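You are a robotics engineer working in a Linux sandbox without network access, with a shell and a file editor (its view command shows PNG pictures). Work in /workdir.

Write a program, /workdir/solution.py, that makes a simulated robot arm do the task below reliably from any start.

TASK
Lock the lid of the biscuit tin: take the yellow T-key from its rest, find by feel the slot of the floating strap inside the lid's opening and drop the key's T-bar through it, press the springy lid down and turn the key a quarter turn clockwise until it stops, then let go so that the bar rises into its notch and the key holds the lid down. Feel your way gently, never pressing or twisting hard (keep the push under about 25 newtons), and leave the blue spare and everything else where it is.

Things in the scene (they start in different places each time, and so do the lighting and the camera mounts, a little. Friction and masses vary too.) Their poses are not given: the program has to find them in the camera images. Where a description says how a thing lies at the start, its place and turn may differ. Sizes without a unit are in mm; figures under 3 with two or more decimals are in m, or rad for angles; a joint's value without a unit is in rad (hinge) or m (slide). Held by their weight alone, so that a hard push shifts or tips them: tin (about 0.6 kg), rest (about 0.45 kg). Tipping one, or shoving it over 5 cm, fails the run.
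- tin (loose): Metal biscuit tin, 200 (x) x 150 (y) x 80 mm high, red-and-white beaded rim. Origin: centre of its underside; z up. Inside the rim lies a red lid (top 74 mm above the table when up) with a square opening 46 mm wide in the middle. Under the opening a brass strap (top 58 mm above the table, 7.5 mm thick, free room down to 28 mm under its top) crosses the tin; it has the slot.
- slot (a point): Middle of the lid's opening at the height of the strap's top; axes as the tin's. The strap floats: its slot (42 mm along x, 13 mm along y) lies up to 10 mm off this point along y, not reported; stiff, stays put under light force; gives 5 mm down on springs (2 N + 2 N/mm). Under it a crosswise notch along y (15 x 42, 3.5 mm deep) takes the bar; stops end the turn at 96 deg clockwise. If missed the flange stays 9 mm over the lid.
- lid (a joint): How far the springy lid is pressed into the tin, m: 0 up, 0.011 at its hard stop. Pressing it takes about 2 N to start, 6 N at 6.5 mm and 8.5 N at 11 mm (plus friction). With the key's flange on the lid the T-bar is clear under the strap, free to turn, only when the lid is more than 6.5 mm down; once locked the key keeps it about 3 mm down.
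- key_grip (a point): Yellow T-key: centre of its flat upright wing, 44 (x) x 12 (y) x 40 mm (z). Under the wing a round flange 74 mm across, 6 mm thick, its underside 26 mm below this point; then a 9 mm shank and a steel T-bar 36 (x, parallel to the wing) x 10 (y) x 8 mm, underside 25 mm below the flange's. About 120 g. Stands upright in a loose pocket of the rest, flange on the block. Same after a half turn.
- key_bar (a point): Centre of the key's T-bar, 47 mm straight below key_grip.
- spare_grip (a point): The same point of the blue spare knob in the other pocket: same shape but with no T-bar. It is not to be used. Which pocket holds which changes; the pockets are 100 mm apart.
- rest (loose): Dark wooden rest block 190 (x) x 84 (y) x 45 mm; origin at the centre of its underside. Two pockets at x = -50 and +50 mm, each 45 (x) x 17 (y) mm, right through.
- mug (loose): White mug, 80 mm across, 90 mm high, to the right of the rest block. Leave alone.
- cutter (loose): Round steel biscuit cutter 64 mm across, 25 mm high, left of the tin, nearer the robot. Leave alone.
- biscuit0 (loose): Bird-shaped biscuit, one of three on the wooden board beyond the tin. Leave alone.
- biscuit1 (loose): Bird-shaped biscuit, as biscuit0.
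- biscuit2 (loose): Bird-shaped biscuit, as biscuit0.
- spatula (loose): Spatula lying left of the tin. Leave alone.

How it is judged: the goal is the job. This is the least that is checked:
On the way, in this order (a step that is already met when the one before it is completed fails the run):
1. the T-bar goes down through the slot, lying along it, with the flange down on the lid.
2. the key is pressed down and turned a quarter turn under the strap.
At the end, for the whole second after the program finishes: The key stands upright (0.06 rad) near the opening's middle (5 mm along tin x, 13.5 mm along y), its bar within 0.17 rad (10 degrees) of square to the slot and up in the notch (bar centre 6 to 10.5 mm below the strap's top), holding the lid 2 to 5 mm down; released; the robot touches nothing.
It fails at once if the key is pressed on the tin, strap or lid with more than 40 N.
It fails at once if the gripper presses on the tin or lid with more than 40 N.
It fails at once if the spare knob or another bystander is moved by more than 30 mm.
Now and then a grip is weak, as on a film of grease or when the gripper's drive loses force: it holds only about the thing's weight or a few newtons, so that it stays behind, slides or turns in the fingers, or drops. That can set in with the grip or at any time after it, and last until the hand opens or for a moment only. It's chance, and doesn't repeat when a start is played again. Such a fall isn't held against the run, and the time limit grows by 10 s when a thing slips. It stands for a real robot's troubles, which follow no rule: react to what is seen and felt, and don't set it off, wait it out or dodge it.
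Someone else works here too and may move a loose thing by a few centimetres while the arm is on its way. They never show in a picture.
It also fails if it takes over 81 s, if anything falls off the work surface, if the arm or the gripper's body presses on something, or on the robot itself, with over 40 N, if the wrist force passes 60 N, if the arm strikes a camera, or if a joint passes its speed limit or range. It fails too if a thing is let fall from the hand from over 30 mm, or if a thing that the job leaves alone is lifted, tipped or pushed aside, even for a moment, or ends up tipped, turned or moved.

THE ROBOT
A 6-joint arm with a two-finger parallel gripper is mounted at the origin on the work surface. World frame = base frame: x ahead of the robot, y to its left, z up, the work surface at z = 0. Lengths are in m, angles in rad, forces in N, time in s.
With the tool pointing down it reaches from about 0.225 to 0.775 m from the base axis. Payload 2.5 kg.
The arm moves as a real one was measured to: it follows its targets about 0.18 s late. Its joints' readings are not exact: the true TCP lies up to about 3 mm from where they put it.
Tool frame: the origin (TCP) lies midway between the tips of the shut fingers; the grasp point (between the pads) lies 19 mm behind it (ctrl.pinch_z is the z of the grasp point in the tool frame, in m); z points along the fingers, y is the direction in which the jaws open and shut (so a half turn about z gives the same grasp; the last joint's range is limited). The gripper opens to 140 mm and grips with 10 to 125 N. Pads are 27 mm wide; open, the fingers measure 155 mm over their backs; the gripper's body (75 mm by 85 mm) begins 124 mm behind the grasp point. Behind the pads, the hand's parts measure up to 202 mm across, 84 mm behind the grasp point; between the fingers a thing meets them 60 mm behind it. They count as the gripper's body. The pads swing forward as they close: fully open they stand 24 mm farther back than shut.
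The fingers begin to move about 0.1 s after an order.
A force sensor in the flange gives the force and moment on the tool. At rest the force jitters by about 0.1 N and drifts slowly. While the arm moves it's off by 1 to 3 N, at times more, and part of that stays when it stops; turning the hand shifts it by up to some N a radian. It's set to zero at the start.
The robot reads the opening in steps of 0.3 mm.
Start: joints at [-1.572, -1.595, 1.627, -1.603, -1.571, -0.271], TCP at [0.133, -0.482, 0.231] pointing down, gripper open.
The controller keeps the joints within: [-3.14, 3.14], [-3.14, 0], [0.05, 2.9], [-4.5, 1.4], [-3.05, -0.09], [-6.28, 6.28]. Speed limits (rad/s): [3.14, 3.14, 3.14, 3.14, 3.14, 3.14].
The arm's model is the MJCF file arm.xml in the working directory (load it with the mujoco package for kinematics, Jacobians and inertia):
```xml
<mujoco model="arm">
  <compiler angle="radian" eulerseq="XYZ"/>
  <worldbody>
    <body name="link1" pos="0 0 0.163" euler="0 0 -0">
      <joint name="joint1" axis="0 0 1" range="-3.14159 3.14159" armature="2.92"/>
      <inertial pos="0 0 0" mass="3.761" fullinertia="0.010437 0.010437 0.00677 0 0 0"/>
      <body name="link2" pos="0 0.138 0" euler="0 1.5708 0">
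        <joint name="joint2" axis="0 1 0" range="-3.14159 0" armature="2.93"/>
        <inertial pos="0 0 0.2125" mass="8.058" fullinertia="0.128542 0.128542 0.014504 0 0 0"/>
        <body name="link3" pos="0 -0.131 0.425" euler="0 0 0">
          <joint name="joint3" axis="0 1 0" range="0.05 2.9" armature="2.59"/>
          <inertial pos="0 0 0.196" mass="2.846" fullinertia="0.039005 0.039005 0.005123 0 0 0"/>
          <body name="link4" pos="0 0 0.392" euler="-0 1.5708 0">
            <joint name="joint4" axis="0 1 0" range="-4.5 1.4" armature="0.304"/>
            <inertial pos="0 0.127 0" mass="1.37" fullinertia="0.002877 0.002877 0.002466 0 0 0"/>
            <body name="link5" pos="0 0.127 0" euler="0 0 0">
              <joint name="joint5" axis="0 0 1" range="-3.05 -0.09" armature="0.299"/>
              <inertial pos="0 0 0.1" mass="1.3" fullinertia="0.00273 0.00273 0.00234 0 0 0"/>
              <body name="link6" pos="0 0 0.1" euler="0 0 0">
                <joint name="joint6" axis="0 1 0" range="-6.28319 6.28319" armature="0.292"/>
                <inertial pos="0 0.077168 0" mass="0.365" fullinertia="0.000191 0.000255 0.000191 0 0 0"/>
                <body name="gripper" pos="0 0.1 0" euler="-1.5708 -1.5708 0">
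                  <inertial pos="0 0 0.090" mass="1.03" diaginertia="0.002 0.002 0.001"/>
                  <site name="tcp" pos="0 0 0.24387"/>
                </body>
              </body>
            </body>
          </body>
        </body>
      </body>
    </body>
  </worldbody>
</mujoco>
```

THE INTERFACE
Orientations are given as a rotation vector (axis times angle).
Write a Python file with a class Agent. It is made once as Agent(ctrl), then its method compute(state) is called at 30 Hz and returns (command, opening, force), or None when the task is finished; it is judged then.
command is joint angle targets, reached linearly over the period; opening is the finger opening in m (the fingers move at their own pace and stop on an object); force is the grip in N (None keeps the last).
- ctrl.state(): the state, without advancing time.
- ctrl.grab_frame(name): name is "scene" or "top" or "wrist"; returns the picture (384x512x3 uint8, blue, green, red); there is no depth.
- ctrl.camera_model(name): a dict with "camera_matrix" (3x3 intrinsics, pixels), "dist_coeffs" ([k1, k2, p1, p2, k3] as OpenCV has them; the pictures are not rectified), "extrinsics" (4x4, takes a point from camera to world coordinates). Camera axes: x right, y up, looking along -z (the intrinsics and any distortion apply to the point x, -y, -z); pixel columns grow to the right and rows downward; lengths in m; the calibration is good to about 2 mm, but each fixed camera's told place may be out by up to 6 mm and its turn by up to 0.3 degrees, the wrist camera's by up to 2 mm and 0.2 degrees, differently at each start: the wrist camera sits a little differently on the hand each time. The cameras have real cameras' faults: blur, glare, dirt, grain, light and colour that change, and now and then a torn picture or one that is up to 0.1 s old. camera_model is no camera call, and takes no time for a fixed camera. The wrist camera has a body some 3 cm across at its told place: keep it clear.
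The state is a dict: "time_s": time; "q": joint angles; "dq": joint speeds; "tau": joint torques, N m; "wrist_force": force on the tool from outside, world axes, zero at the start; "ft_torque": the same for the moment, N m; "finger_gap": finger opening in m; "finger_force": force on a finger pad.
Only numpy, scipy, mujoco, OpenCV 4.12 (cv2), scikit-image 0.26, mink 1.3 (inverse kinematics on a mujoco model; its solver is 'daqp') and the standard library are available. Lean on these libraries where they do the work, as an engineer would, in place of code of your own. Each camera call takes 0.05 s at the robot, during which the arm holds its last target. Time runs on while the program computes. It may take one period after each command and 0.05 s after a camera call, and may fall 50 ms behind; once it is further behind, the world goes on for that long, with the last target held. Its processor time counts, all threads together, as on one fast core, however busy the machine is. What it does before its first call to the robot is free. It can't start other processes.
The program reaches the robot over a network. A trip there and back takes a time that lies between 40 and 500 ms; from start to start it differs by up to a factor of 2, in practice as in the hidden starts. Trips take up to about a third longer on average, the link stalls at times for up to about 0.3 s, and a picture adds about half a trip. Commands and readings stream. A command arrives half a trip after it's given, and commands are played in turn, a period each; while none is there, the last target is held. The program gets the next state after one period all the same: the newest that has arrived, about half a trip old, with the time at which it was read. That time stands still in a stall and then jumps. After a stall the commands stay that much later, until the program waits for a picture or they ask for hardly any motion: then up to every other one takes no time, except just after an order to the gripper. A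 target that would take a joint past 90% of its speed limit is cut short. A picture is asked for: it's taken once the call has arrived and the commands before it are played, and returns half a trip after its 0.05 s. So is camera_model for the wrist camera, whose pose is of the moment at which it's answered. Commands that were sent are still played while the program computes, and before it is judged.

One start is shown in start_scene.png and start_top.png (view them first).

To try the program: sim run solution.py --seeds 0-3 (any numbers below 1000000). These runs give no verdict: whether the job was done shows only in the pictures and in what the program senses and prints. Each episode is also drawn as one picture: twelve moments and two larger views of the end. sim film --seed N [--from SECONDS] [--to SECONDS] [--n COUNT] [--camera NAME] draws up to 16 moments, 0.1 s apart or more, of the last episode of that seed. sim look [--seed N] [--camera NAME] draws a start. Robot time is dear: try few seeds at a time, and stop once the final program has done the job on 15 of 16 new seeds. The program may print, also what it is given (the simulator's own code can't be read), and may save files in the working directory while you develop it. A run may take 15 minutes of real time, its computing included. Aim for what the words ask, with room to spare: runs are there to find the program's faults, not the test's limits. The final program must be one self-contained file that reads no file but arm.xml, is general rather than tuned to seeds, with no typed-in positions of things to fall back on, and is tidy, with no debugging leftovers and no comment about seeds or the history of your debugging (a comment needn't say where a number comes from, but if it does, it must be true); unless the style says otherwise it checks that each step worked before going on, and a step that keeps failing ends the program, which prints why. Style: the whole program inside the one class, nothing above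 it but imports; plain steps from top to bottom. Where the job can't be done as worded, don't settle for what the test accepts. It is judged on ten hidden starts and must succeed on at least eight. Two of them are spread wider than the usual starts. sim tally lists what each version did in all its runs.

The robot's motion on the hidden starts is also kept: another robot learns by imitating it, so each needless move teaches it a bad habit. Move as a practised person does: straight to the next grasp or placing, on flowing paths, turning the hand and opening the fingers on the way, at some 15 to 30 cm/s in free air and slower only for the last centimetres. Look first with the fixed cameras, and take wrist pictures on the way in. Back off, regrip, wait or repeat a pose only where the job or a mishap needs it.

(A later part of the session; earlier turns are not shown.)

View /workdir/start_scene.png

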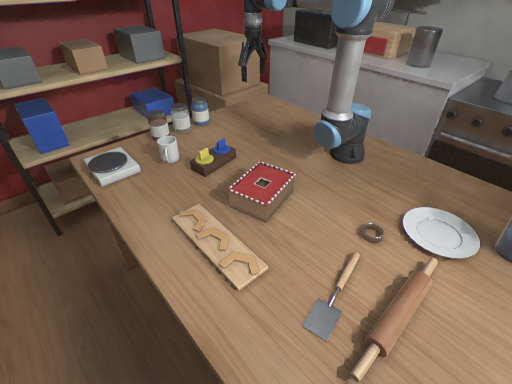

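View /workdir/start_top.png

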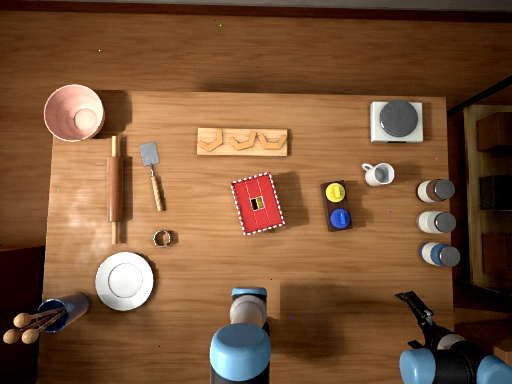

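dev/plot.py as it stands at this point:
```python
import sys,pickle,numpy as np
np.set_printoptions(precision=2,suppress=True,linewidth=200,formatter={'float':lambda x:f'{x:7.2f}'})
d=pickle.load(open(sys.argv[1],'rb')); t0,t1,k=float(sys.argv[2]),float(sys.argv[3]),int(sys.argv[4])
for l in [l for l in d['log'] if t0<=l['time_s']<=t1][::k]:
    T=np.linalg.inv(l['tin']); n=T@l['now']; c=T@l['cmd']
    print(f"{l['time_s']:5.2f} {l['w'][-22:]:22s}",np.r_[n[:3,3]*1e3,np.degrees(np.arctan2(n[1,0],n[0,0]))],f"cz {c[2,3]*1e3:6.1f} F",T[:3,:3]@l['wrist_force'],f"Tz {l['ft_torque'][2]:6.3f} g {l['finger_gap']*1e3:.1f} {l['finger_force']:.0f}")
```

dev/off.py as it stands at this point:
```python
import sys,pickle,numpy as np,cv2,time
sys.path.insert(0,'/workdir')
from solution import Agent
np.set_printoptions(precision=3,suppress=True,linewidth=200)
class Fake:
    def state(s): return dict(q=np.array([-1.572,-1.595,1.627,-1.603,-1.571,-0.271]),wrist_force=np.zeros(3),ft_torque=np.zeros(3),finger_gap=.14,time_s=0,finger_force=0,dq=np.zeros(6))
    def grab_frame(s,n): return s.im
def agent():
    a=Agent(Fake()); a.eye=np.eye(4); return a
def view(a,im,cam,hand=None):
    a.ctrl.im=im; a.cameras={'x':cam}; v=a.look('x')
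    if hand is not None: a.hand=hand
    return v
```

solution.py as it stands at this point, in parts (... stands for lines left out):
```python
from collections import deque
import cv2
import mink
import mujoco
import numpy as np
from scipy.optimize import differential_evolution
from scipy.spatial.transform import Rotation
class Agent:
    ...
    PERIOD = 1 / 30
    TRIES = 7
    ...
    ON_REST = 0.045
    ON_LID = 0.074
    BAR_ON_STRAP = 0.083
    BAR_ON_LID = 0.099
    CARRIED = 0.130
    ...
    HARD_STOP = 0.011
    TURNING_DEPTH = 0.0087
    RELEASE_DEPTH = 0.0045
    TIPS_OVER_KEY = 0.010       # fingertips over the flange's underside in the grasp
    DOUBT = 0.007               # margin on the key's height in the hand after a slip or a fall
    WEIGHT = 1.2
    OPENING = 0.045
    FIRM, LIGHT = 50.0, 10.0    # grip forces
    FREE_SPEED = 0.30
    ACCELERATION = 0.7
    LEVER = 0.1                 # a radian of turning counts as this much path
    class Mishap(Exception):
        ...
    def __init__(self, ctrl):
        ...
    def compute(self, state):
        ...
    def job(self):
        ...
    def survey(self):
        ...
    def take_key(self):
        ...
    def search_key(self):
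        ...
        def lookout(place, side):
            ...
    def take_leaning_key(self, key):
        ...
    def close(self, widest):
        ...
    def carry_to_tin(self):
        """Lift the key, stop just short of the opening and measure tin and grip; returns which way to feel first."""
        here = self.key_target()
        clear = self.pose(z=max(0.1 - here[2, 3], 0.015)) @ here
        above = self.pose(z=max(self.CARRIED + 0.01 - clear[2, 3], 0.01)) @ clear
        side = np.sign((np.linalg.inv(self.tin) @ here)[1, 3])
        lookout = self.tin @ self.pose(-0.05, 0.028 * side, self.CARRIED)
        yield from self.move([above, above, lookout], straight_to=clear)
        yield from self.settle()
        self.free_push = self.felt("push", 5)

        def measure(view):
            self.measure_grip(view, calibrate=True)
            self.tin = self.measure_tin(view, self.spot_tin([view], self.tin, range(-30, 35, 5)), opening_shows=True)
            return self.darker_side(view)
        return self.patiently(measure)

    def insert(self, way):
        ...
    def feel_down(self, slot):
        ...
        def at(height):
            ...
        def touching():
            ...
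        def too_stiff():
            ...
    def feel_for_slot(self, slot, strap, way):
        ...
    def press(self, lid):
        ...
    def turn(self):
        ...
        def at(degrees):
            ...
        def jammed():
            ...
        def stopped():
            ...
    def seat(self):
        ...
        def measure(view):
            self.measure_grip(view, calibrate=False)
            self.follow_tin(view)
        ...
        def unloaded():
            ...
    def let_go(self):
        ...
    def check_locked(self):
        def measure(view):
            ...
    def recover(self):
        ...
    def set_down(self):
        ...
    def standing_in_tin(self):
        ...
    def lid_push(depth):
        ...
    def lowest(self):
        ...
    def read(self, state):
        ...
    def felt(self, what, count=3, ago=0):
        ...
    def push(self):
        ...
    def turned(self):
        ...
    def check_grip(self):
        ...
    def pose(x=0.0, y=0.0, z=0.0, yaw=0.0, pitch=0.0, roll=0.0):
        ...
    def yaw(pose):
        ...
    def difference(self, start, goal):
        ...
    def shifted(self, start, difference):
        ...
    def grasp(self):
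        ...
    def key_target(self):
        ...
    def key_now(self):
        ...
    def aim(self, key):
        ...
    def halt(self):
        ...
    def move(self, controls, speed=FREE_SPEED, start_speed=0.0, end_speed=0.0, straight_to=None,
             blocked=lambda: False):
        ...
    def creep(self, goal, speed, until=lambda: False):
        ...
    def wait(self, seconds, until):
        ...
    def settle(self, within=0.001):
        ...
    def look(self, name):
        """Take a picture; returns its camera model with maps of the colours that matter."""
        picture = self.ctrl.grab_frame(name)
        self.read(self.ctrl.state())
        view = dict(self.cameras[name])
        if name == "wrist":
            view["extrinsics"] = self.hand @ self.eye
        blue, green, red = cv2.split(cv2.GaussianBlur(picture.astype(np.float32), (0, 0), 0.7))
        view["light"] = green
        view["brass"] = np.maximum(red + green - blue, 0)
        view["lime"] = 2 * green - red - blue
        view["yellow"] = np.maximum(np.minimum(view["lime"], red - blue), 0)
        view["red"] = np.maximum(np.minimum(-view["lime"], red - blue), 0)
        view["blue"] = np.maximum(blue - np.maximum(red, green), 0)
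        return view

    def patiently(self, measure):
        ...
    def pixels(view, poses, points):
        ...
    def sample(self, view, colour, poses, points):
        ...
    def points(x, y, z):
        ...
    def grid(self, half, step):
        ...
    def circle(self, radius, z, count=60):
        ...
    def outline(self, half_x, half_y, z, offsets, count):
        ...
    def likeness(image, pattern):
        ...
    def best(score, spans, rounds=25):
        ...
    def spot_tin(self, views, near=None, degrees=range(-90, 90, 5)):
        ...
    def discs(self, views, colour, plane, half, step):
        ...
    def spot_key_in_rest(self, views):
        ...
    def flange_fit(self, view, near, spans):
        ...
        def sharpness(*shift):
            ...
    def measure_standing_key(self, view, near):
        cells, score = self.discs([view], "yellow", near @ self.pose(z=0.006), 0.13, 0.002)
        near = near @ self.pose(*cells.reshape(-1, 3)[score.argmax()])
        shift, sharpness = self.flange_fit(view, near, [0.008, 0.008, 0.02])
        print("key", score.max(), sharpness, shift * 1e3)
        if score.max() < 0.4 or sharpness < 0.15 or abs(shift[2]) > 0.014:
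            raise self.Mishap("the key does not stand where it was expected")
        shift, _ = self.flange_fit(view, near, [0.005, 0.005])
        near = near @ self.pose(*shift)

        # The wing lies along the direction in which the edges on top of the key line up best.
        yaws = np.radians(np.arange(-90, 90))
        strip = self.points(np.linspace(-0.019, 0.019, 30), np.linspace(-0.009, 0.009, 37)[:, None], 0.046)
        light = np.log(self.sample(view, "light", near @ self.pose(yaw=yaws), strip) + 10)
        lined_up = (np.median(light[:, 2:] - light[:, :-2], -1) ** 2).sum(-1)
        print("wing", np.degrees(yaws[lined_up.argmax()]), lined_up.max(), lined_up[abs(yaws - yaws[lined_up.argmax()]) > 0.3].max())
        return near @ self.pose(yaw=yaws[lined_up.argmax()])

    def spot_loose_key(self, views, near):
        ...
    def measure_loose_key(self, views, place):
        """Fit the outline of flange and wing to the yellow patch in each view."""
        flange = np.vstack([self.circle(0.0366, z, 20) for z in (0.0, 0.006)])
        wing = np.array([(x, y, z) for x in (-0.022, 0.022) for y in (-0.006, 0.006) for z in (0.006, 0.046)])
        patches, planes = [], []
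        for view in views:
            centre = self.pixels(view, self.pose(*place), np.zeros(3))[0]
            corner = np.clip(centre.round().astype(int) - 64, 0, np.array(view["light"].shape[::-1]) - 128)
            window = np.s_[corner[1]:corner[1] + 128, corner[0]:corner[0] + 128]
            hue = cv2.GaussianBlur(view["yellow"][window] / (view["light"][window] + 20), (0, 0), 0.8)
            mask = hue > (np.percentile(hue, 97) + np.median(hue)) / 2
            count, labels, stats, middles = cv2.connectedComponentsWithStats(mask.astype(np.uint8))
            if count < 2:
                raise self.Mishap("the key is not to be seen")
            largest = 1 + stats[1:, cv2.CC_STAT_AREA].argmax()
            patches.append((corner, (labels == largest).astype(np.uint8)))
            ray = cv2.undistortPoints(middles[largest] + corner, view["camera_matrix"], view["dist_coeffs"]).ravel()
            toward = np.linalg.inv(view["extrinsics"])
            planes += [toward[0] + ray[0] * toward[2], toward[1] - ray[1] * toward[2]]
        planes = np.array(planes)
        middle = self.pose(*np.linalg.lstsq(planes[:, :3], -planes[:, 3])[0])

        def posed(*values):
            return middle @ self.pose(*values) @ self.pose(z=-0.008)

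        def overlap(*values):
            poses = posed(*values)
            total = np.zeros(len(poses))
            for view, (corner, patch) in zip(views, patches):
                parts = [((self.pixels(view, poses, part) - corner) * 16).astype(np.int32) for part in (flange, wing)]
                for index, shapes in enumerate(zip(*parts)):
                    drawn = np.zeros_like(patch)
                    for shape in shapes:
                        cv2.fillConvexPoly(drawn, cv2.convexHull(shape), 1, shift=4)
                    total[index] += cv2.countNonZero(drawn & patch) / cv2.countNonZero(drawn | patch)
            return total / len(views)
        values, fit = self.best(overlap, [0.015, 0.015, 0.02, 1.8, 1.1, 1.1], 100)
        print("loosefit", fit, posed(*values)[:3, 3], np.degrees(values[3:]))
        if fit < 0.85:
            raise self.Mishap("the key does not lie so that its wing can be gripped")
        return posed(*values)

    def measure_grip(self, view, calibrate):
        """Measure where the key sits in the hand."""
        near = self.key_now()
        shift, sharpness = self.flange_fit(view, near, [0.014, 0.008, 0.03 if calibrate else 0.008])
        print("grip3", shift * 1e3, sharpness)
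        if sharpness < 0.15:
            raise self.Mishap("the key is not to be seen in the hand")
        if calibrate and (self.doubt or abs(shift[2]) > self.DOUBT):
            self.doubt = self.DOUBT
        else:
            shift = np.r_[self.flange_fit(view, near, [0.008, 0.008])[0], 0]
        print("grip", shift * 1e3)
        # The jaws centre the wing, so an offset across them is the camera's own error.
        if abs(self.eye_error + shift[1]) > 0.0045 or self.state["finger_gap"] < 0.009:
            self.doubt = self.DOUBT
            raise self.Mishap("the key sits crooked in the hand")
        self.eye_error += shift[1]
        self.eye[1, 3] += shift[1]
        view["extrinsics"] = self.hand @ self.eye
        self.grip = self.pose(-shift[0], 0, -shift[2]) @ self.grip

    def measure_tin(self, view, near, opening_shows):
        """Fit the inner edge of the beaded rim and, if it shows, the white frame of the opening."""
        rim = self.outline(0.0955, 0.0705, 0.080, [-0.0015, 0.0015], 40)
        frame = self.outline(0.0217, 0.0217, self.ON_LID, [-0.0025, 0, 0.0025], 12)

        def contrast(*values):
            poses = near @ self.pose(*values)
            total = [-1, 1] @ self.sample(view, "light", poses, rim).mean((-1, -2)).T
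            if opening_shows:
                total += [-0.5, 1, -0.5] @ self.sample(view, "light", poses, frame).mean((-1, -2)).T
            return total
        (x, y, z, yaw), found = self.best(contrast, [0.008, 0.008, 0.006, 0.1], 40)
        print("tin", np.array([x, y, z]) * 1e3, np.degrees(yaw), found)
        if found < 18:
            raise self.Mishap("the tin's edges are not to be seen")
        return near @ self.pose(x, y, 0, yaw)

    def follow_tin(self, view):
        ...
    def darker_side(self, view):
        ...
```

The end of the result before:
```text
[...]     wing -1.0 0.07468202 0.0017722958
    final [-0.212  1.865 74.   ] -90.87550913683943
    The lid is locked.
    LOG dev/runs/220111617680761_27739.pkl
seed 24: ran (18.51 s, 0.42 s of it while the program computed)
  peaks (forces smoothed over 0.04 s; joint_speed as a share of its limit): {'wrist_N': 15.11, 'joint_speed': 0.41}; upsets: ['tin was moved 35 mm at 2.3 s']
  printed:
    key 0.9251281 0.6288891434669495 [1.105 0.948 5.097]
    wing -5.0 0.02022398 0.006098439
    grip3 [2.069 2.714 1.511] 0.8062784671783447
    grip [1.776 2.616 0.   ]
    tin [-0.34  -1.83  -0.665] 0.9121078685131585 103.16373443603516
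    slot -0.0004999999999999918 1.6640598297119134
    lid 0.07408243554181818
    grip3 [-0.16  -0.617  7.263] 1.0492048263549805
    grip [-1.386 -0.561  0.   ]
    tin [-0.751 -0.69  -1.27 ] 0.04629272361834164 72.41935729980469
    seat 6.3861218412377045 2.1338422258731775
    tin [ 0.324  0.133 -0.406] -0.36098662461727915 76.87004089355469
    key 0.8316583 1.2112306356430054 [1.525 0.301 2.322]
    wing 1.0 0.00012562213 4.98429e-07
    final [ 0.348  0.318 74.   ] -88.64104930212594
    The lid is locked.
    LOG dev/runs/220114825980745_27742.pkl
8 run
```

```bash
cd /workdir; python3 dev/plot.py dev/runs/220114825980745_27742.pkl 3.2 5.2 2| cut -c1-140; python3 - <<'E'
import pickle,numpy as np,cv2
d=pickle.load(open(f'dev/runs/220114825980745_27742.pkl','rb'))
p=[x['im'] for x in d['pics']]
cv2.imwrite('/tmp/m.png',np.vstack([np.hstack(p[2:4]),np.hstack(p[4:6])]))
l=max(d['log'],key=lambda l:np.linalg.norm(l['wrist_force'])); print(l['time_s'],l['w'],l['wrist_force'])
E
python3 dev/plot.py dev/runs/220092889255325_26438.pkl 7.5 11.2 2| cut -c1-140
```

View /tmp/m.png

```text
 3.21 take_key/move          [  54.93 -218.19  107.86  -30.00] cz   86.6 F [  -1.10   -0.46    1.14] Tz  0.025 g 45.1 0
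 3.27 take_key/move          [  59.52 -222.35  104.63  -30.96] cz   76.7 F [   0.58   -0.52    1.50] Tz  0.028 g 45.1 0
 3.34 take_key/move          [  63.83 -226.26   99.10  -31.87] cz   66.7 F [   0.64   -0.95    1.77] Tz  0.018 g 45.1 0
 3.41 take_key/move          [  67.07 -229.23   91.60  -32.56] cz   56.7 F [   0.87   -0.60    1.19] Tz  0.015 g 45.1 0
 3.48 take_key/move          [  69.18 -231.14   82.88  -33.02] cz   49.1 F [   0.04   -2.21    0.23] Tz  0.022 g 45.1 0
 3.54 take_key/move          [  70.45 -232.29   73.53  -33.29] cz   45.0 F [  -0.90   -2.25    0.17] Tz  0.032 g 45.1 0
 3.61 _key/close/settle/wait [  71.07 -232.87   64.23  -33.45] cz   45.0 F [  -0.15   -1.58   -0.17] Tz  0.037 g 45.1 0
 3.67 _key/close/settle/wait [  71.31 -233.11   56.26  -33.53] cz   45.0 F [  -0.12   -0.06   -1.04] Tz  0.040 g 45.1 0
 3.74 _key/close/settle/wait [  71.35 -233.18   50.89  -33.57] cz   45.0 F [  -0.35   -0.83   -0.55] Tz  0.042 g 45.1 0
 3.81 take_key/close/wait    [  71.50 -233.29   47.95  -33.59] cz   45.0 F [  -0.14   -0.66   -0.05] Tz  0.044 g 45.1 0
 3.88 take_key/close/wait    [  71.53 -233.30   46.41  -33.60] cz   45.0 F [   0.07   -0.56   -0.02] Tz  0.019 g 45.1 0
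 3.94 take_key/close/wait    [  71.59 -233.35   45.68  -33.60] cz   45.0 F [  -0.14   -0.82    0.16] Tz -0.006 g 40.8 0
 4.01 take_key/close/wait    [  71.62 -233.38   45.33  -33.61] cz   45.0 F [   0.21   -1.19    0.18] Tz  0.012 g 24.9 0
 4.08 carry_to_tin/move      [  71.67 -233.53   45.31  -33.61] cz   45.8 F [  -0.50   -2.87    2.52] Tz  0.025 g 10.4 50
 4.14 carry_to_tin/move      [  71.77 -233.67   45.36  -33.61] cz   49.7 F [  -1.38   -1.81    4.51] Tz  0.063 g 10.4 51
 4.21 carry_to_tin/move      [  71.74 -233.64   45.41  -33.61] cz   56.7 F [   0.01   -2.63    0.98] Tz  0.061 g 10.4 50
 4.28 carry_to_tin/move      [  71.45 -233.48   46.09  -33.62] cz   66.8 F [  -0.87   -1.62   -1.99] Tz  0.046 g 10.4 50
 4.34 carry_to_tin/move      [  71.31 -233.38   48.74  -33.61] cz   80.0 F [  -1.40   -1.83   -2.88] Tz  0.061 g 10.4 50
 4.41 carry_to_tin/move      [  71.30 -233.40   53.97  -33.62] cz   96.3 F [  -1.01   -1.35   -3.23] Tz  0.057 g 10.4 50
 4.47 carry_to_tin/move      [  71.35 -233.42   62.02  -33.62] cz  115.6 F [  -0.07   -2.64   -3.52] Tz  0.054 g 10.4 50
 4.54 carry_to_tin/move      [  71.49 -233.43   73.00  -33.62] cz  129.9 F [  -0.11   -0.89   -2.10] Tz  0.024 g 10.4 50
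 4.61 carry_to_tin/move      [  71.68 -233.28   87.01  -33.58] cz  134.0 F [  -0.27   -0.37   -1.78] Tz  0.033 g 10.4 50
 4.67 carry_to_tin/move      [  70.70 -231.50  102.85  -33.22] cz  135.3 F [  -0.67   -1.39   -1.30] Tz  0.037 g 10.4 50
 4.74 carry_to_tin/move      [  66.82 -224.66  116.36  -32.07] cz  135.6 F [  -0.15   -3.14   -0.98] Tz  0.036 g 10.4 50
 4.81 carry_to_tin/move      [  60.11 -213.17  125.29  -30.23] cz  135.4 F [   0.38   -1.78   -1.13] Tz  0.057 g 10.4 50
 4.88 carry_to_tin/move      [  51.84 -198.99  130.53  -27.96] cz  134.9 F [  -0.18   -1.07   -1.25] Tz  0.043 g 10.4 50
 4.94 carry_to_tin/move      [  42.72 -183.45  133.28  -25.46] cz  134.3 F [   0.63   -1.57   -0.51] Tz  0.055 g 10.4 50
 5.01 carry_to_tin/move      [  33.20 -167.27  134.55  -22.85] cz  133.7 F [   2.06   -0.70   -0.42] Tz  0.033 g 10.4 50
 5.08 carry_to_tin/move      [  23.50 -150.77  134.96  -20.17] cz  132.9 F [   0.22   -1.57   -0.10] Tz  0.065 g 10.4 50
 5.14 carry_to_tin/move      [  13.71 -134.14  134.84  -17.47] cz  132.1 F [   0.41   -1.60   -0.54] Tz  0.054 g 10.4 50
11.8583 press/settle/wait [-3.37981287 -0.29983064 15.47324702]
 7.50 insert/move            [ -15.16  -22.34  124.84   -0.87] cz  107.0 F [  -3.32   -3.95    0.48] Tz -0.036 g 10.4 51
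 7.57 insert/move            [ -10.00  -15.02  121.99   -0.58] cz  102.0 F [  -2.90   -4.41   -0.80] Tz -0.040 g 10.4 51
 7.63 insert/feel_down/creep [  -5.61   -8.75  117.38   -0.33] cz  101.2 F [  -2.00   -3.80   -1.03] Tz -0.050 g 10.4 51
 7.70 insert/feel_down/creep [  -2.98   -4.63  111.68   -0.16] cz   99.5 F [  -2.39   -2.62   -1.39] Tz -0.066 g 10.4 51
 7.77 insert/feel_down/creep [  -1.67   -2.34  107.01   -0.08] cz   97.8 F [  -3.41   -2.69   -0.62] Tz -0.023 g 10.4 51
 7.83 insert/feel_down/creep [  -0.91   -1.16  103.79   -0.03] cz   96.2 F [  -3.00   -2.76   -0.58] Tz -0.053 g 10.4 51
 7.90 insert/feel_down/creep [  -0.49   -0.58  101.37   -0.02] cz   94.5 F [  -3.11   -3.42   -0.39] Tz -0.035 g 10.4 51
 7.97 insert/feel_down/creep [  -0.27   -0.28   99.38   -0.01] cz   92.8 F [  -3.55   -3.29   -0.55] Tz -0.056 g 10.4 51
 8.03 insert/feel_down/creep [  -0.16   -0.13   97.52   -0.00] cz   91.2 F [  -3.19   -3.46   -0.48] Tz -0.021 g 10.4 51
 8.10 insert/feel_down/creep [  -0.11   -0.06   95.77   -0.00] cz   89.5 F [  -3.36   -3.34   -0.09] Tz -0.034 g 10.4 51
 8.17 insert/feel_down/creep [  -0.08   -0.03   94.06   -0.00] cz   87.8 F [  -2.68   -3.21   -0.27] Tz -0.038 g 10.4 51
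 8.23 insert/feel_down/creep [  -0.08   -0.03   92.36   -0.00] cz   86.7 F [  -3.30   -3.78   -0.08] Tz -0.031 g 10.4 51
 8.30 insert/feel_down/creep [  -0.07   -0.01   90.69    0.00] cz   86.0 F [  -3.90   -3.71   -0.21] Tz -0.061 g 10.4 51
 8.37 insert/feel_down/creep [  -0.09   -0.00   89.06    0.00] cz   85.3 F [  -2.79   -3.66   -0.50] Tz -0.019 g 10.4 51
 8.43 insert/feel_down/creep [  -0.10   -0.01   87.76   -0.00] cz   84.7 F [  -3.41   -3.50   -0.67] Tz -0.024 g 10.4 51
 8.50 insert/feel_down/creep [  -0.10   -0.02   86.75   -0.00] cz   84.0 F [  -3.41   -3.58   -0.64] Tz -0.041 g 10.4 51
 8.57 insert/feel_down/creep [  -0.08   -0.01   85.93    0.00] cz   83.3 F [  -3.41   -3.58   -1.07] Tz -0.044 g 10.4 51
 8.63 insert/feel_down/creep [  -0.08   -0.01   85.18   -0.00] cz   82.7 F [  -3.25   -3.54   -0.53] Tz -0.047 g 10.4 51
 8.70 insert/feel_down/creep [  -0.08   -0.01   84.47    0.00] cz   82.0 F [  -3.25   -3.80   -0.98] Tz -0.048 g 10.4 51
 8.77 insert/feel_down/creep [  -0.07   -0.01   83.79   -0.00] cz   81.3 F [  -3.31   -3.98   -0.87] Tz -0.033 g 10.4 51
 8.83 insert/feel_down/creep [  -0.07    0.00   83.10    0.00] cz   80.7 F [  -3.33   -3.23   -0.43] Tz -0.028 g 10.4 51
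 8.90 insert/feel_down/creep [  -0.01   -0.02   82.49   -0.00] cz   80.0 F [  -4.14   -3.97    2.03] Tz -0.042 g 10.4 51
 8.96 rt/feel_for_slot/creep [   0.06    0.01   81.99    0.00] cz   81.5 F [  -4.12   -3.64    2.91] Tz -0.045 g 10.4 52
 9.03 rt/feel_for_slot/creep [   0.13    0.01   81.32    0.00] cz   81.5 F [  -4.21   -4.02    4.02] Tz -0.052 g 10.4 52
 9.10 rt/feel_for_slot/creep [   0.14    0.03   80.96   -0.00] cz   81.5 F [  -3.72   -4.29    4.35] Tz -0.041 g 10.4 52
 9.17 rt/feel_for_slot/creep [   0.20    0.18   81.21   -0.00] cz   81.5 F [  -3.72   -4.53    4.05] Tz -0.024 g 10.4 52
 9.23 rt/feel_for_slot/creep [   0.25    0.52   81.45   -0.00] cz   81.5 F [  -3.42   -4.34    3.52] Tz -0.034 g 10.4 52
 9.30 rt/feel_for_slot/creep [   0.26    0.96   81.59   -0.00] cz   81.5 F [  -2.88   -3.68    3.56] Tz -0.051 g 10.4 52
 9.37 rt/feel_for_slot/creep [   0.25    1.45   81.66   -0.00] cz   81.5 F [  -3.23   -4.44    3.88] Tz -0.028 g 10.4 52
 9.43 rt/feel_for_slot/creep [   0.24    1.96   81.69   -0.00] cz   81.5 F [  -3.24   -4.43    3.79] Tz -0.026 g 10.4 52
 9.50 rt/feel_for_slot/creep [   0.22    2.47   81.69   -0.00] cz   81.5 F [  -3.35   -4.14    3.24] Tz -0.039 g 10.4 52
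 9.57 rt/feel_for_slot/creep [   0.22    3.01   81.70   -0.00] cz   81.5 F [  -2.77   -4.30    3.24] Tz -0.038 g 10.4 52
 9.63 rt/feel_for_slot/creep [   0.23    3.53   81.72   -0.00] cz   81.5 F [  -3.06   -4.46    3.25] Tz -0.032 g 10.4 52
 9.70 rt/feel_for_slot/creep [   0.22    4.07   81.70   -0.00] cz   81.5 F [  -3.16   -4.45    3.38] Tz -0.034 g 10.4 52
 9.77 rt/feel_for_slot/creep [   0.23    4.60   81.72   -0.00] cz   81.5 F [  -2.85   -4.55    3.12] Tz -0.050 g 10.4 52
 9.83 rt/feel_for_slot/creep [   0.22    5.13   81.71   -0.00] cz   81.5 F [  -3.21   -4.49    3.13] Tz -0.036 g 10.4 52
 9.90 rt/feel_for_slot/creep [   0.22    5.66   81.71   -0.00] cz   81.5 F [  -3.20   -4.75    3.23] Tz -0.045 g 10.4 52
 9.97 rt/feel_for_slot/creep [   0.21    6.19   81.70    0.00] cz   81.5 F [  -3.26   -4.33    3.18] Tz -0.037 g 10.4 52
10.03 rt/feel_for_slot/creep [   0.21    6.72   81.68   -0.00] cz   81.5 F [  -2.89   -4.33    2.66] Tz -0.040 g 10.4 52
10.10 insert/feel_down/creep [  -0.05    7.32   81.49   -0.00] cz   81.2 F [  -3.08   -3.93   -1.06] Tz -0.025 g 10.4 51
10.17 insert/feel_down/creep [  -0.05    7.84   81.45   -0.00] cz   80.5 F [  -3.60   -3.83   -1.07] Tz -0.044 g 10.4 51
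10.23 insert/feel_down/creep [  -0.05    8.25   81.40    0.00] cz   79.8 F [  -2.89   -3.80   -1.00] Tz -0.038 g 10.4 51
10.30 insert/feel_down/creep [  -0.06    8.25   81.14    0.00] cz   79.2 F [  -3.06   -4.22   -0.96] Tz -0.020 g 10.4 51
10.37 insert/feel_down/creep [  -0.05    8.19   80.72   -0.00] cz   78.5 F [  -2.72   -4.34   -0.54] Tz -0.017 g 10.4 51
10.43 insert/feel_down/creep [  -0.06    8.15   80.16   -0.00] cz   77.9 F [  -3.12   -3.75   -0.51] Tz -0.042 g 10.4 51
10.50 insert/feel_down/creep [  -0.06    8.13   79.56   -0.00] cz   77.2 F [  -3.12   -4.01   -0.83] Tz -0.044 g 10.4 51
10.57 insert/feel_down/creep [  -0.08    8.14   78.92    0.00] cz   76.5 F [  -3.05   -3.45   -0.91] Tz -0.033 g 10.4 51
10.63 insert/feel_down/creep [  -0.08    8.13   78.27    0.00] cz   75.9 F [  -3.27   -3.40   -0.78] Tz -0.045 g 10.4 51
10.70 insert/feel_down/creep [  -0.06    8.11   77.62   -0.00] cz   75.2 F [  -3.21   -3.50   -0.86] Tz -0.053 g 10.4 51
10.77 insert/feel_down/creep [  -0.07    8.11   76.96    0.00] cz   74.5 F [  -3.35   -3.60   -0.24] Tz -0.029 g 10.4 51
10.83 insert/feel_down/creep [  -0.07    8.11   76.29   -0.00] cz   73.9 F [  -3.49   -3.60   -0.49] Tz -0.033 g 10.4 51
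10.90 insert/feel_down/creep [  -0.08    8.12   75.62    0.00] cz   73.2 F [  -3.58   -3.62   -0.64] Tz -0.033 g 10.4 51
10.97 insert/feel_down/creep [  -0.08    8.11   74.97   -0.00] cz   72.6 F [  -3.13   -3.93   -0.66] Tz -0.051 g 10.4 51
11.03 insert/feel_down/creep [  -0.09    8.12   74.30    0.00] cz   71.9 F [  -3.13   -4.01   -0.43] Tz -0.051 g 10.4 51
11.10 insert/feel_down/creep [  -0.04    8.12   73.68   -0.00] cz   71.2 F [  -4.53   -4.40    1.61] Tz -0.056 g 10.4 51
11.17 insert/feel_down/creep [   0.05    8.12   73.11   -0.00] cz   70.6 F [  -4.17   -3.59    2.11] Tz -0.038 g 10.4 52
```

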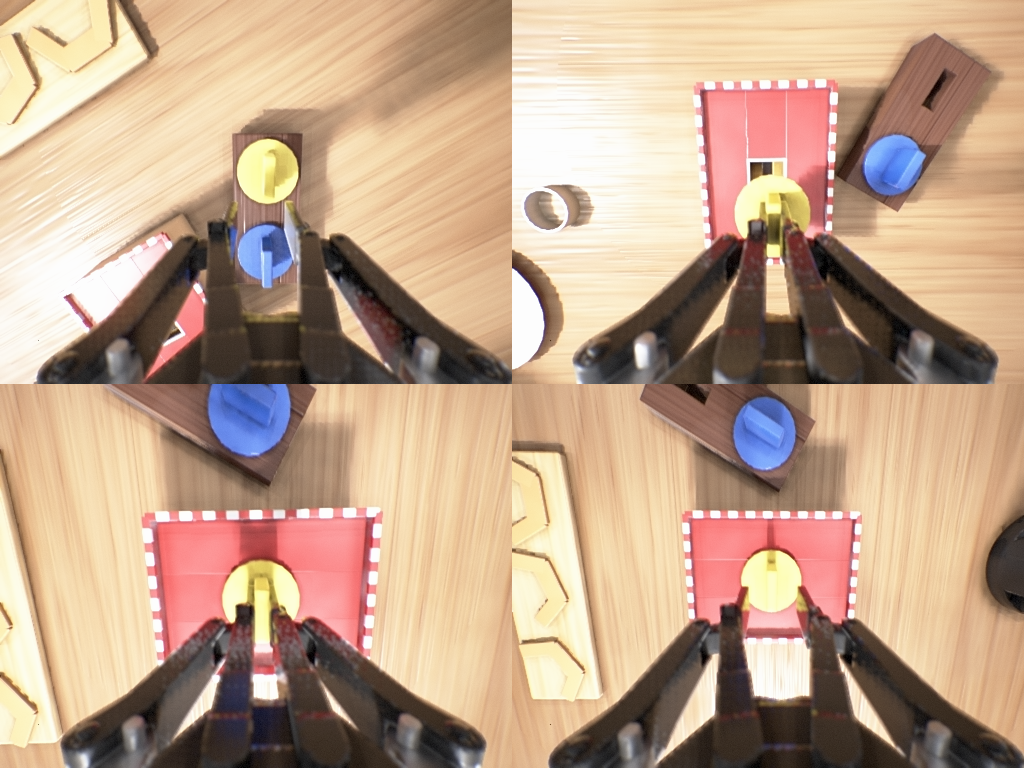

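```bash
cd /workdir; python3 dev/plot.py dev/runs/220114825980745_27742.pkl 8.0 12.4 3| cut -c1-140; python3 - <<'E'
s=open('solution.py').read()
def rep(a,b):
    global s
    assert s.count(a)==1,(a,s.count(a)); s=s.replace(a,b)
rep('view["light"] = green','view["light"] = (green + blue) / 2')
rep('''view["yellow"][window] / (view["light"][window] + 20)''','''view["yellow"][window] / (view["light"][window] + view["yellow"][window] / 2 + 20)''')
rep('''        lined_up = (np.median(light[:, 2:] - light[:, :-2], -1) ** 2).sum(-1)''','''        lined_up = (np.median(light[:, 2:] - light[:, :-2], -1) ** 2).sum(-1)
        lined_up = (lined_up + 0.001) * (2 + np.cos(2 * yaws))''')
rep("line up best.","line up best;\n        # where they are faint, the expected direction prevails.")
a=s.index("    def measure_grip"); b=s.index("    def measure_tin")
s=s[:a]+'''    def measure_grip(self, view):
        """Measure where the key sits in the hand, and with that how the camera sits on the hand."""
        spans = [0.004, 0.008, 0.008] if self.through_slot else [0.014, 0.008, 0.03]
        (x, y, z), sharpness = self.flange_fit(view, self.key_now(), spans)
        print("grip3", np.array([x, y, z]) * 1e3, sharpness)
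        if sharpness < 0.15 or abs(self.eye_error + y) > 0.0045 or self.state["finger_gap"] < 0.009:
            self.doubt = self.DOUBT
            raise self.Mishap("the key does not sit straight in the hand")
        if not self.through_slot and (self.doubt or z < -self.DOUBT or abs(x) > 0.0035):
            self.grip, self.doubt = self.pose(-x, 0, -z) @ self.grip, self.DOUBT
        # The jaws centre the wing, so an offset across them is the camera's own error.
        self.eye_error += y
        self.eye[1, 3] += y
        view["extrinsics"] = self.hand @ self.eye

'''+s[b:]
rep("self.measure_grip(view, calibrate=True)","self.measure_grip(view)")
rep("self.measure_grip(view, calibrate=False)","self.measure_grip(view)")
rep('''        side = np.sign((np.linalg.inv(self.tin) @ here)[1, 3])
''','''        across = (np.linalg.inv(self.tin) @ here)[1, 3]
        side = np.sign(across) if abs(across) > 0.05 else -np.sign(across)    # a second look is from the other side
''')
open('solution.py','w').write(s)
E
cat > dev/stress.py <<'E'
import sys,glob,io,contextlib; sys.path.insert(0,'dev')
from off import *
a=agent(); rng=np.random.default_rng(0)
def spoil(im,mode):
    f=im.astype(np.float32)
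    if mode=='glare':
        Y,X=np.mgrid[:384,:512]; c=rng.uniform([180,40],[330,220]); f=f+(260*np.exp(-((X-c[0])**2+(Y-c[1])**2)/(2*55**2)))[...,None]*(f.max(-1,keepdims=True)>110)
    if mode=='bright': f=f*1.7
    if mode=='dark': f=f*0.35+rng.normal(0,5,f.shape)
    if mode=='noise': f=cv2.GaussianBlur(f,(0,0),1.2)+rng.normal(0,14,f.shape)
    if mode=='haze': f=cv2.GaussianBlur(f,(0,0),1.0)*0.45+95
    return np.clip(f,0,255).astype(np.uint8)
runs=[pickle.load(open(f,'rb')) for f in sorted(glob.glob('dev/runs/2200[9]*')+glob.glob('dev/runs/2201*')+glob.glob('dev/runs/219804*'))]
for mode in('none','glare','glare','bright','dark','noise','haze'):
    T=[];K=[];G=[];S=[]
    for d in runs:
        P=d['pics']
        with contextlib.redirect_stdout(io.StringIO()):
            p=P[3]; truth=P[4]['tin']
            v=view(a,spoil(p['im'],mode),p['cam'],p['hand']); v0=view(a,p['im'],p['cam'],p['hand'])
            truth=a.measure_tin(v0,truth,True)
            try:
                e=np.linalg.inv(truth)@a.measure_tin(v,a.spot_tin([v],p['tin'],range(-30,35,5)),True); T.append(f'{np.linalg.norm(e[:2,3])*1e3:.1f}/{abs(np.degrees(a.yaw(e))):.1f}')
            except a.Mishap: T.append('X')
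            a.grip=a.grasp(); sh,q=a.flange_fit(v,a.key_now(),[0.014,0.008,0.03]); G.append(f'{sh[0]*1e3:.1f},{sh[1]*1e3:.1f},{sh[2]*1e3:.0f}({q:.2f})')
            p=P[2]; near=p['key']@a.pose(0.02,0,-0.065); v=view(a,spoil(p['im'],mode),p['cam'],p['hand']); v0=view(a,p['im'],p['cam'],p['hand'])
            try:
                e=np.linalg.inv(a.measure_standing_key(v0,near))@a.measure_standing_key(v,near); K.append(f'{np.linalg.norm(e[:2,3])*1e3:.1f}/{abs(np.degrees(a.yaw(e))):.0f}')
            except a.Mishap: K.append('X')
            p=P[4]; v=view(a,spoil(p['im'],mode),p['cam'],p['hand']); v0=view(a,p['im'],p['cam'],p['hand'])
            try:
                a.tin=p['tin']; a.follow_tin(v0); t0=a.tin; a.tin=p['tin']; a.follow_tin(v); e=np.linalg.inv(t0)@a.tin; S.append(f'{abs(e[0,3])*1e3:.1f}/{abs(np.degrees(a.yaw(e))):.1f}')
            except a.Mishap: S.append('X')
    print(mode,'\n tin ',*T,'\n key ',*K,'\n grip',*G,'\n seat',*S)
E
python3 dev/stress.py
```

```text
 8.03 insert/feel_down/creep [  -0.09    0.04   79.74    0.00] cz   77.3 F [   0.64   -1.72   -0.41] Tz  0.051 g 10.4 50
 8.12 insert/feel_down/creep [  -0.08    0.03   78.75   -0.00] cz   76.3 F [   0.38   -1.81   -0.97] Tz  0.054 g 10.4 50
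 8.22 insert/feel_down/creep [  -0.09    0.03   77.75   -0.00] cz   75.3 F [   0.50   -1.92   -1.34] Tz  0.054 g 10.4 50
 8.32 insert/feel_down/creep [  -0.08    0.03   76.75   -0.00] cz   74.3 F [   0.62   -1.81   -0.89] Tz  0.062 g 10.4 50
 8.43 insert/feel_down/creep [  -0.09    0.03   75.75   -0.00] cz   73.3 F [   0.58   -1.80   -0.56] Tz  0.020 g 10.4 50
 8.53 insert/feel_down/creep [  -0.08    0.03   74.75    0.00] cz   72.3 F [   0.46   -1.59   -0.92] Tz  0.045 g 10.4 50
 8.62 insert/feel_down/creep [  -0.04    0.02   73.80    0.00] cz   71.3 F [   0.09   -1.13    1.28] Tz  0.061 g 10.4 51
 8.72 insert/feel_down/creep [   0.00   -0.00   72.95    0.00] cz   70.3 F [   0.23   -1.25    1.93] Tz  0.038 g 10.4 51
 8.82 insert/feel_down/creep [   0.02    0.00   71.90    0.00] cz   69.3 F [   0.50   -1.80    2.85] Tz  0.040 g 10.4 51
 8.93 insert/feel_down/creep [   0.04   -0.02   70.93    0.00] cz   68.4 F [  -0.08   -1.66    3.34] Tz  0.049 g 10.4 51
 9.03 insert/feel_down/creep [   0.07   -0.02   69.97    0.00] cz   67.4 F [   0.13   -1.78    3.79] Tz  0.070 g 11.1 35
 9.12 insert/feel_down/creep [   0.14   -0.02   68.98    0.00] cz   66.4 F [   1.03   -1.03    2.11] Tz  0.046 g 10.4 56
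 9.22 insert/feel_down/creep [   0.14   -0.01   67.99    0.00] cz   65.4 F [   0.97   -1.36    2.40] Tz  0.023 g 10.4 56
 9.32 press/wait             [   0.14   -0.03   67.01   -0.00] cz   65.4 F [   0.22   -0.92    3.29] Tz  0.023 g 10.4 56
 9.43 press/creep            [   0.15   -0.02   66.19    0.00] cz   66.1 F [   0.06   -1.06    3.90] Tz  0.038 g 10.4 56
 9.53 press/creep            [   0.15   -0.03   66.07    0.00] cz   65.5 F [  -0.41   -1.15    3.66] Tz  0.034 g 10.4 56
 9.62 press/creep            [   0.17   -0.03   66.10    0.00] cz   64.9 F [  -0.59   -1.43    3.51] Tz  0.030 g 10.4 56
 9.72 press/creep            [   0.20   -0.05   65.78    0.00] cz   64.3 F [  -0.73   -1.39    3.75] Tz  0.040 g 10.4 56
 9.82 press/creep            [   0.22   -0.04   65.31    0.01] cz   63.7 F [  -1.24   -1.21    4.33] Tz  0.037 g 10.4 56
 9.93 press/creep            [   0.21   -0.05   64.74    0.00] cz   63.1 F [  -0.92   -1.00    4.32] Tz  0.043 g 10.4 56
10.03 press/creep            [   0.23   -0.05   64.18    0.00] cz   62.5 F [  -0.92   -0.66    4.96] Tz  0.029 g 10.4 56
10.12 press/creep            [   0.23   -0.05   63.60    0.01] cz   62.2 F [  -0.97   -1.19    5.16] Tz  0.048 g 10.4 57
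10.22 press/creep            [   0.25   -0.05   63.05    0.00] cz   61.9 F [  -1.49   -1.17    5.68] Tz  0.048 g 10.4 57
10.32 press/creep            [   0.24   -0.06   62.62    0.01] cz   61.7 F [  -1.59   -1.10    5.81] Tz  0.055 g 10.4 57
10.43 press/creep            [   0.25   -0.05   62.30    0.00] cz   61.4 F [  -1.60   -0.87    5.79] Tz  0.044 g 10.4 57
10.53 press/creep            [   0.24   -0.05   62.02    0.01] cz   61.2 F [  -1.31   -0.96    5.98] Tz  0.050 g 10.4 57
10.62 press/creep            [   0.25   -0.07   61.79    0.00] cz   60.9 F [  -2.10   -1.02    6.37] Tz  0.045 g 10.4 57
10.72 press/creep            [   0.24   -0.06   61.52    0.00] cz   60.7 F [  -1.88   -0.99    6.27] Tz  0.047 g 10.4 57
10.82 press/creep            [   0.25   -0.05   61.28    0.01] cz   60.4 F [  -1.75   -1.07    6.71] Tz  0.028 g 10.4 57
10.93 press/creep            [   0.24   -0.06   61.03    0.00] cz   60.2 F [  -1.68   -0.68    7.01] Tz  0.057 g 10.4 57
11.03 press/creep            [   0.28   -0.06   60.80    0.01] cz   59.9 F [  -1.54   -0.77    6.53] Tz  0.033 g 10.4 57
11.12 press/creep            [   0.29   -0.08   60.57    0.00] cz   59.7 F [  -1.38   -1.09    7.21] Tz  0.054 g 10.4 57
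11.22 press/creep            [   0.29   -0.07   60.31    0.01] cz   59.4 F [  -1.62   -0.83    7.71] Tz  0.045 g 10.4 57
11.32 press/creep            [   0.30   -0.08   60.08    0.01] cz   59.2 F [  -1.33   -1.09    7.04] Tz  0.060 g 10.4 57
11.43 press/creep            [   0.30   -0.07   59.83    0.01] cz   58.9 F [  -1.76   -1.13    7.55] Tz  0.029 g 10.4 57
11.53 press/creep            [   0.30   -0.07   59.59    0.01] cz   58.7 F [  -1.70   -0.88    8.09] Tz  0.046 g 10.4 57
11.62 press/creep            [   0.31   -0.07   59.35    0.01] cz   58.4 F [  -2.19   -0.71    7.76] Tz  0.033 g 10.4 57
11.72 press/creep            [   0.31   -0.09   59.11    0.01] cz   58.2 F [  -2.70   -0.43   10.32] Tz  0.050 g 10.4 57
11.82 press/settle/wait      [   0.46   -0.13   59.04    0.01] cz   61.4 F [  -3.05   -0.60   13.93] Tz  0.049 g 10.4 58
11.93 press/settle/wait      [   0.46   -0.12   59.21    0.01] cz   61.4 F [  -0.29   -1.24    7.35] Tz  0.045 g 10.4 57
12.03 turn/move              [   0.50   -0.14   60.47    0.01] cz   61.4 F [  -1.36   -0.92    6.03] Tz  0.048 g 10.4 57
12.12 turn/move              [   0.51   -0.14   61.17    0.00] cz   61.4 F [  -1.20   -1.30    5.93] Tz  0.052 g 10.4 57
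12.22 turn/move              [   0.70   -0.22   61.54   -0.68] cz   61.4 F [  -0.06   -1.69    5.97] Tz  0.128 g 10.4 57
12.32 turn/move              [   0.79   -0.27   61.69   -3.67] cz   61.4 F [   0.27   -1.13    5.93] Tz  0.077 g 10.4 57
none 
 tin  0.0/0.0 0.0/0.0 0.0/0.0 0.0/0.0 0.0/0.1 0.0/0.0 0.0/0.0 0.0/0.0 0.0/0.0 0.0/0.0 
 key  0.0/0 0.0/0 0.0/0 0.0/0 0.0/0 0.0/0 0.0/0 0.0/0 0.0/0 0.0/0 
 grip 0.2,-0.4,1(0.68) 0.2,1.2,-0(0.61) 0.1,0.3,-0(0.47) 0.2,0.6,1(0.62) 0.2,0.5,0(0.56) -0.4,1.5,-1(0.59) -0.3,0.3,-1(0.58) 0.9,0.7,2(0.72) -0.3,0.3,-1(0.71) 2.1,2.7,2(0.81) 
 seat 0.0/0.0 0.0/0.0 0.0/0.0 0.0/0.0 0.0/0.0 0.0/0.0 0.0/0.0 0.0/0.0 0.0/0.0 0.0/0.0
glare 
 tin  0.4/0.7 0.1/0.0 0.0/0.0 X 0.1/0.1 0.1/0.0 0.1/0.1 X 0.1/0.1 17.3/0.1 
 key  0.0/0 X 0.0/1 0.1/0 1.0/2 1.9/3 0.0/4 X 0.1/0 X 
 grip -0.0,-0.3,1(0.76) 6.6,1.2,11(0.51) 0.1,0.3,-0(0.47) 0.6,0.9,1(0.60) 1.1,0.6,1(0.60) -0.3,1.5,-1(0.63) 2.1,0.7,6(0.33) 2.1,1.0,3(0.60) 0.9,1.2,2(0.55) 2.5,2.8,2(0.77) 
 seat 0.6/0.0 0.0/0.0 0.1/0.0 0.0/0.1 0.3/0.0 0.0/0.0 0.0/0.0 0.0/0.1 0.0/0.1 0.0/0.0
glare 
 tin  0.4/0.7 0.9/0.5 0.1/0.1 0.1/0.2 2.4/0.1 0.0/0.0 0.1/0.0 0.1/0.1 0.1/0.1 X 
 key  1.8/1 0.1/0 2.2/2 2.1/0 X 1.0/1 0.7/4 X 0.0/0 0.3/1 
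 grip 0.2,-0.4,1(0.71) 2.0,1.6,3(0.44) -1.3,-3.4,-16(0.24) 0.0,0.5,1(0.64) 6.0,2.0,9(0.38) -0.1,1.4,-1(0.76) 2.8,3.3,16(0.53) -4.6,6.9,-25(0.48) 0.6,0.9,1(0.65) 5.2,2.6,6(0.61) 
 seat 0.2/0.0 0.0/0.1 0.1/0.0 0.1/0.1 0.1/0.2 0.2/0.0 0.0/0.0 0.0/0.0 0.0/0.1 0.0/0.0
bright 
 tin  0.4/0.1 0.3/0.0 0.1/0.1 0.0/0.0 0.2/0.2 0.2/0.0 0.1/0.0 10.4/0.0 0.1/0.1 X 
 key  0.5/0 1.9/0 0.2/0 1.0/1 0.9/2 0.4/0 0.0/1 X 0.1/0 X 
 grip 1.3,-0.0,2(0.80) 1.8,1.7,4(0.94) 1.2,0.8,3(0.60) 0.7,1.1,3(0.72) 1.4,0.8,3(0.80) 0.1,2.2,-0(0.78) 0.2,0.7,1(0.69) 3.0,1.6,7(0.36) -0.0,0.6,-1(0.87) -3.2,-2.5,-23(0.39) 
 seat 0.2/0.0 0.0/0.0 0.0/0.0 0.1/0.0 0.2/0.1 0.1/0.0 0.0/0.1 0.0/0.1 0.0/0.2 0.2/0.0
dark 
 tin  0.0/0.0 0.0/0.1 0.1/0.0 0.0/0.0 0.0/0.1 0.0/0.0 0.0/0.0 0.0/0.0 0.0/0.0 0.0/0.1 
 key  0.5/0 0.5/1 0.7/1 0.6/0 0.8/2 0.4/1 0.4/1 0.0/0 0.6/1 0.4/0 
 grip 0.4,-0.6,-0(0.49) 0.4,1.1,1(0.51) -0.7,0.4,1(0.36) 0.4,0.3,2(0.50) 0.3,0.6,1(0.45) -0.5,1.4,1(0.51) 0.9,-0.4,-1(0.41) 0.9,0.7,2(0.58) -1.0,0.5,-5(0.57) 1.7,2.6,2(0.63) 
 seat 0.0/0.0 0.0/0.0 0.0/0.0 0.0/0.1 0.1/0.1 0.0/0.0 0.0/0.1 0.1/0.1 0.1/0.1 0.0/0.1
noise 
 tin  0.2/0.7 0.0/0.0 0.0/0.1 0.1/0.1 0.1/0.1 0.1/0.1 0.1/0.0 0.1/0.0 0.0/0.1 0.0/0.1 
 key  0.9/1 0.5/0 1.1/0 1.1/1 1.0/1 0.3/0 0.1/0 0.8/1 0.8/2 0.2/3 
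 grip 0.8,-0.7,4(0.61) 0.2,1.3,-0(0.59) 1.8,-0.7,10(0.47) 1.1,0.5,6(0.66) 0.6,0.6,5(0.51) -0.0,2.2,-3(0.65) -0.8,0.4,2(0.57) 0.5,1.2,-0(0.66) -1.1,-0.2,1(0.64) 2.6,2.9,1(0.73) 
 seat 0.1/0.0 0.1/0.0 0.0/0.0 0.0/0.0 0.0/0.1 0.0/0.0 0.1/0.1 0.0/0.1 0.0/0.1 0.0/0.1
haze 
 tin  0.1/0.0 0.0/0.0 0.0/0.0 0.1/0.0 0.0/0.1 0.0/0.0 0.0/0.0 0.1/0.0 0.0/0.0 0.0/0.0 
 key  0.0/1 0.1/0 0.0/1 0.1/0 0.0/1 0.1/1 0.1/4 0.2/0 0.0/0 0.1/1 
 grip 0.3,-0.4,1(0.48) 0.2,1.2,-0(0.47) 0.1,0.3,-0(0.36) 0.1,0.6,2(0.46) 0.5,0.4,2(0.43) -0.4,1.4,-1(0.42) -0.2,0.3,-0(0.42) 0.9,0.7,2(0.52) -0.4,0.3,-2(0.51) 2.2,2.7,1(0.57) 
 seat 0.0/0.0 0.0/0.0 0.0/0.0 0.0/0.1 0.0/0.0 0.0/0.0 0.0/0.0 0.0/0.1 0.0/0.0 0.0/0.0
```

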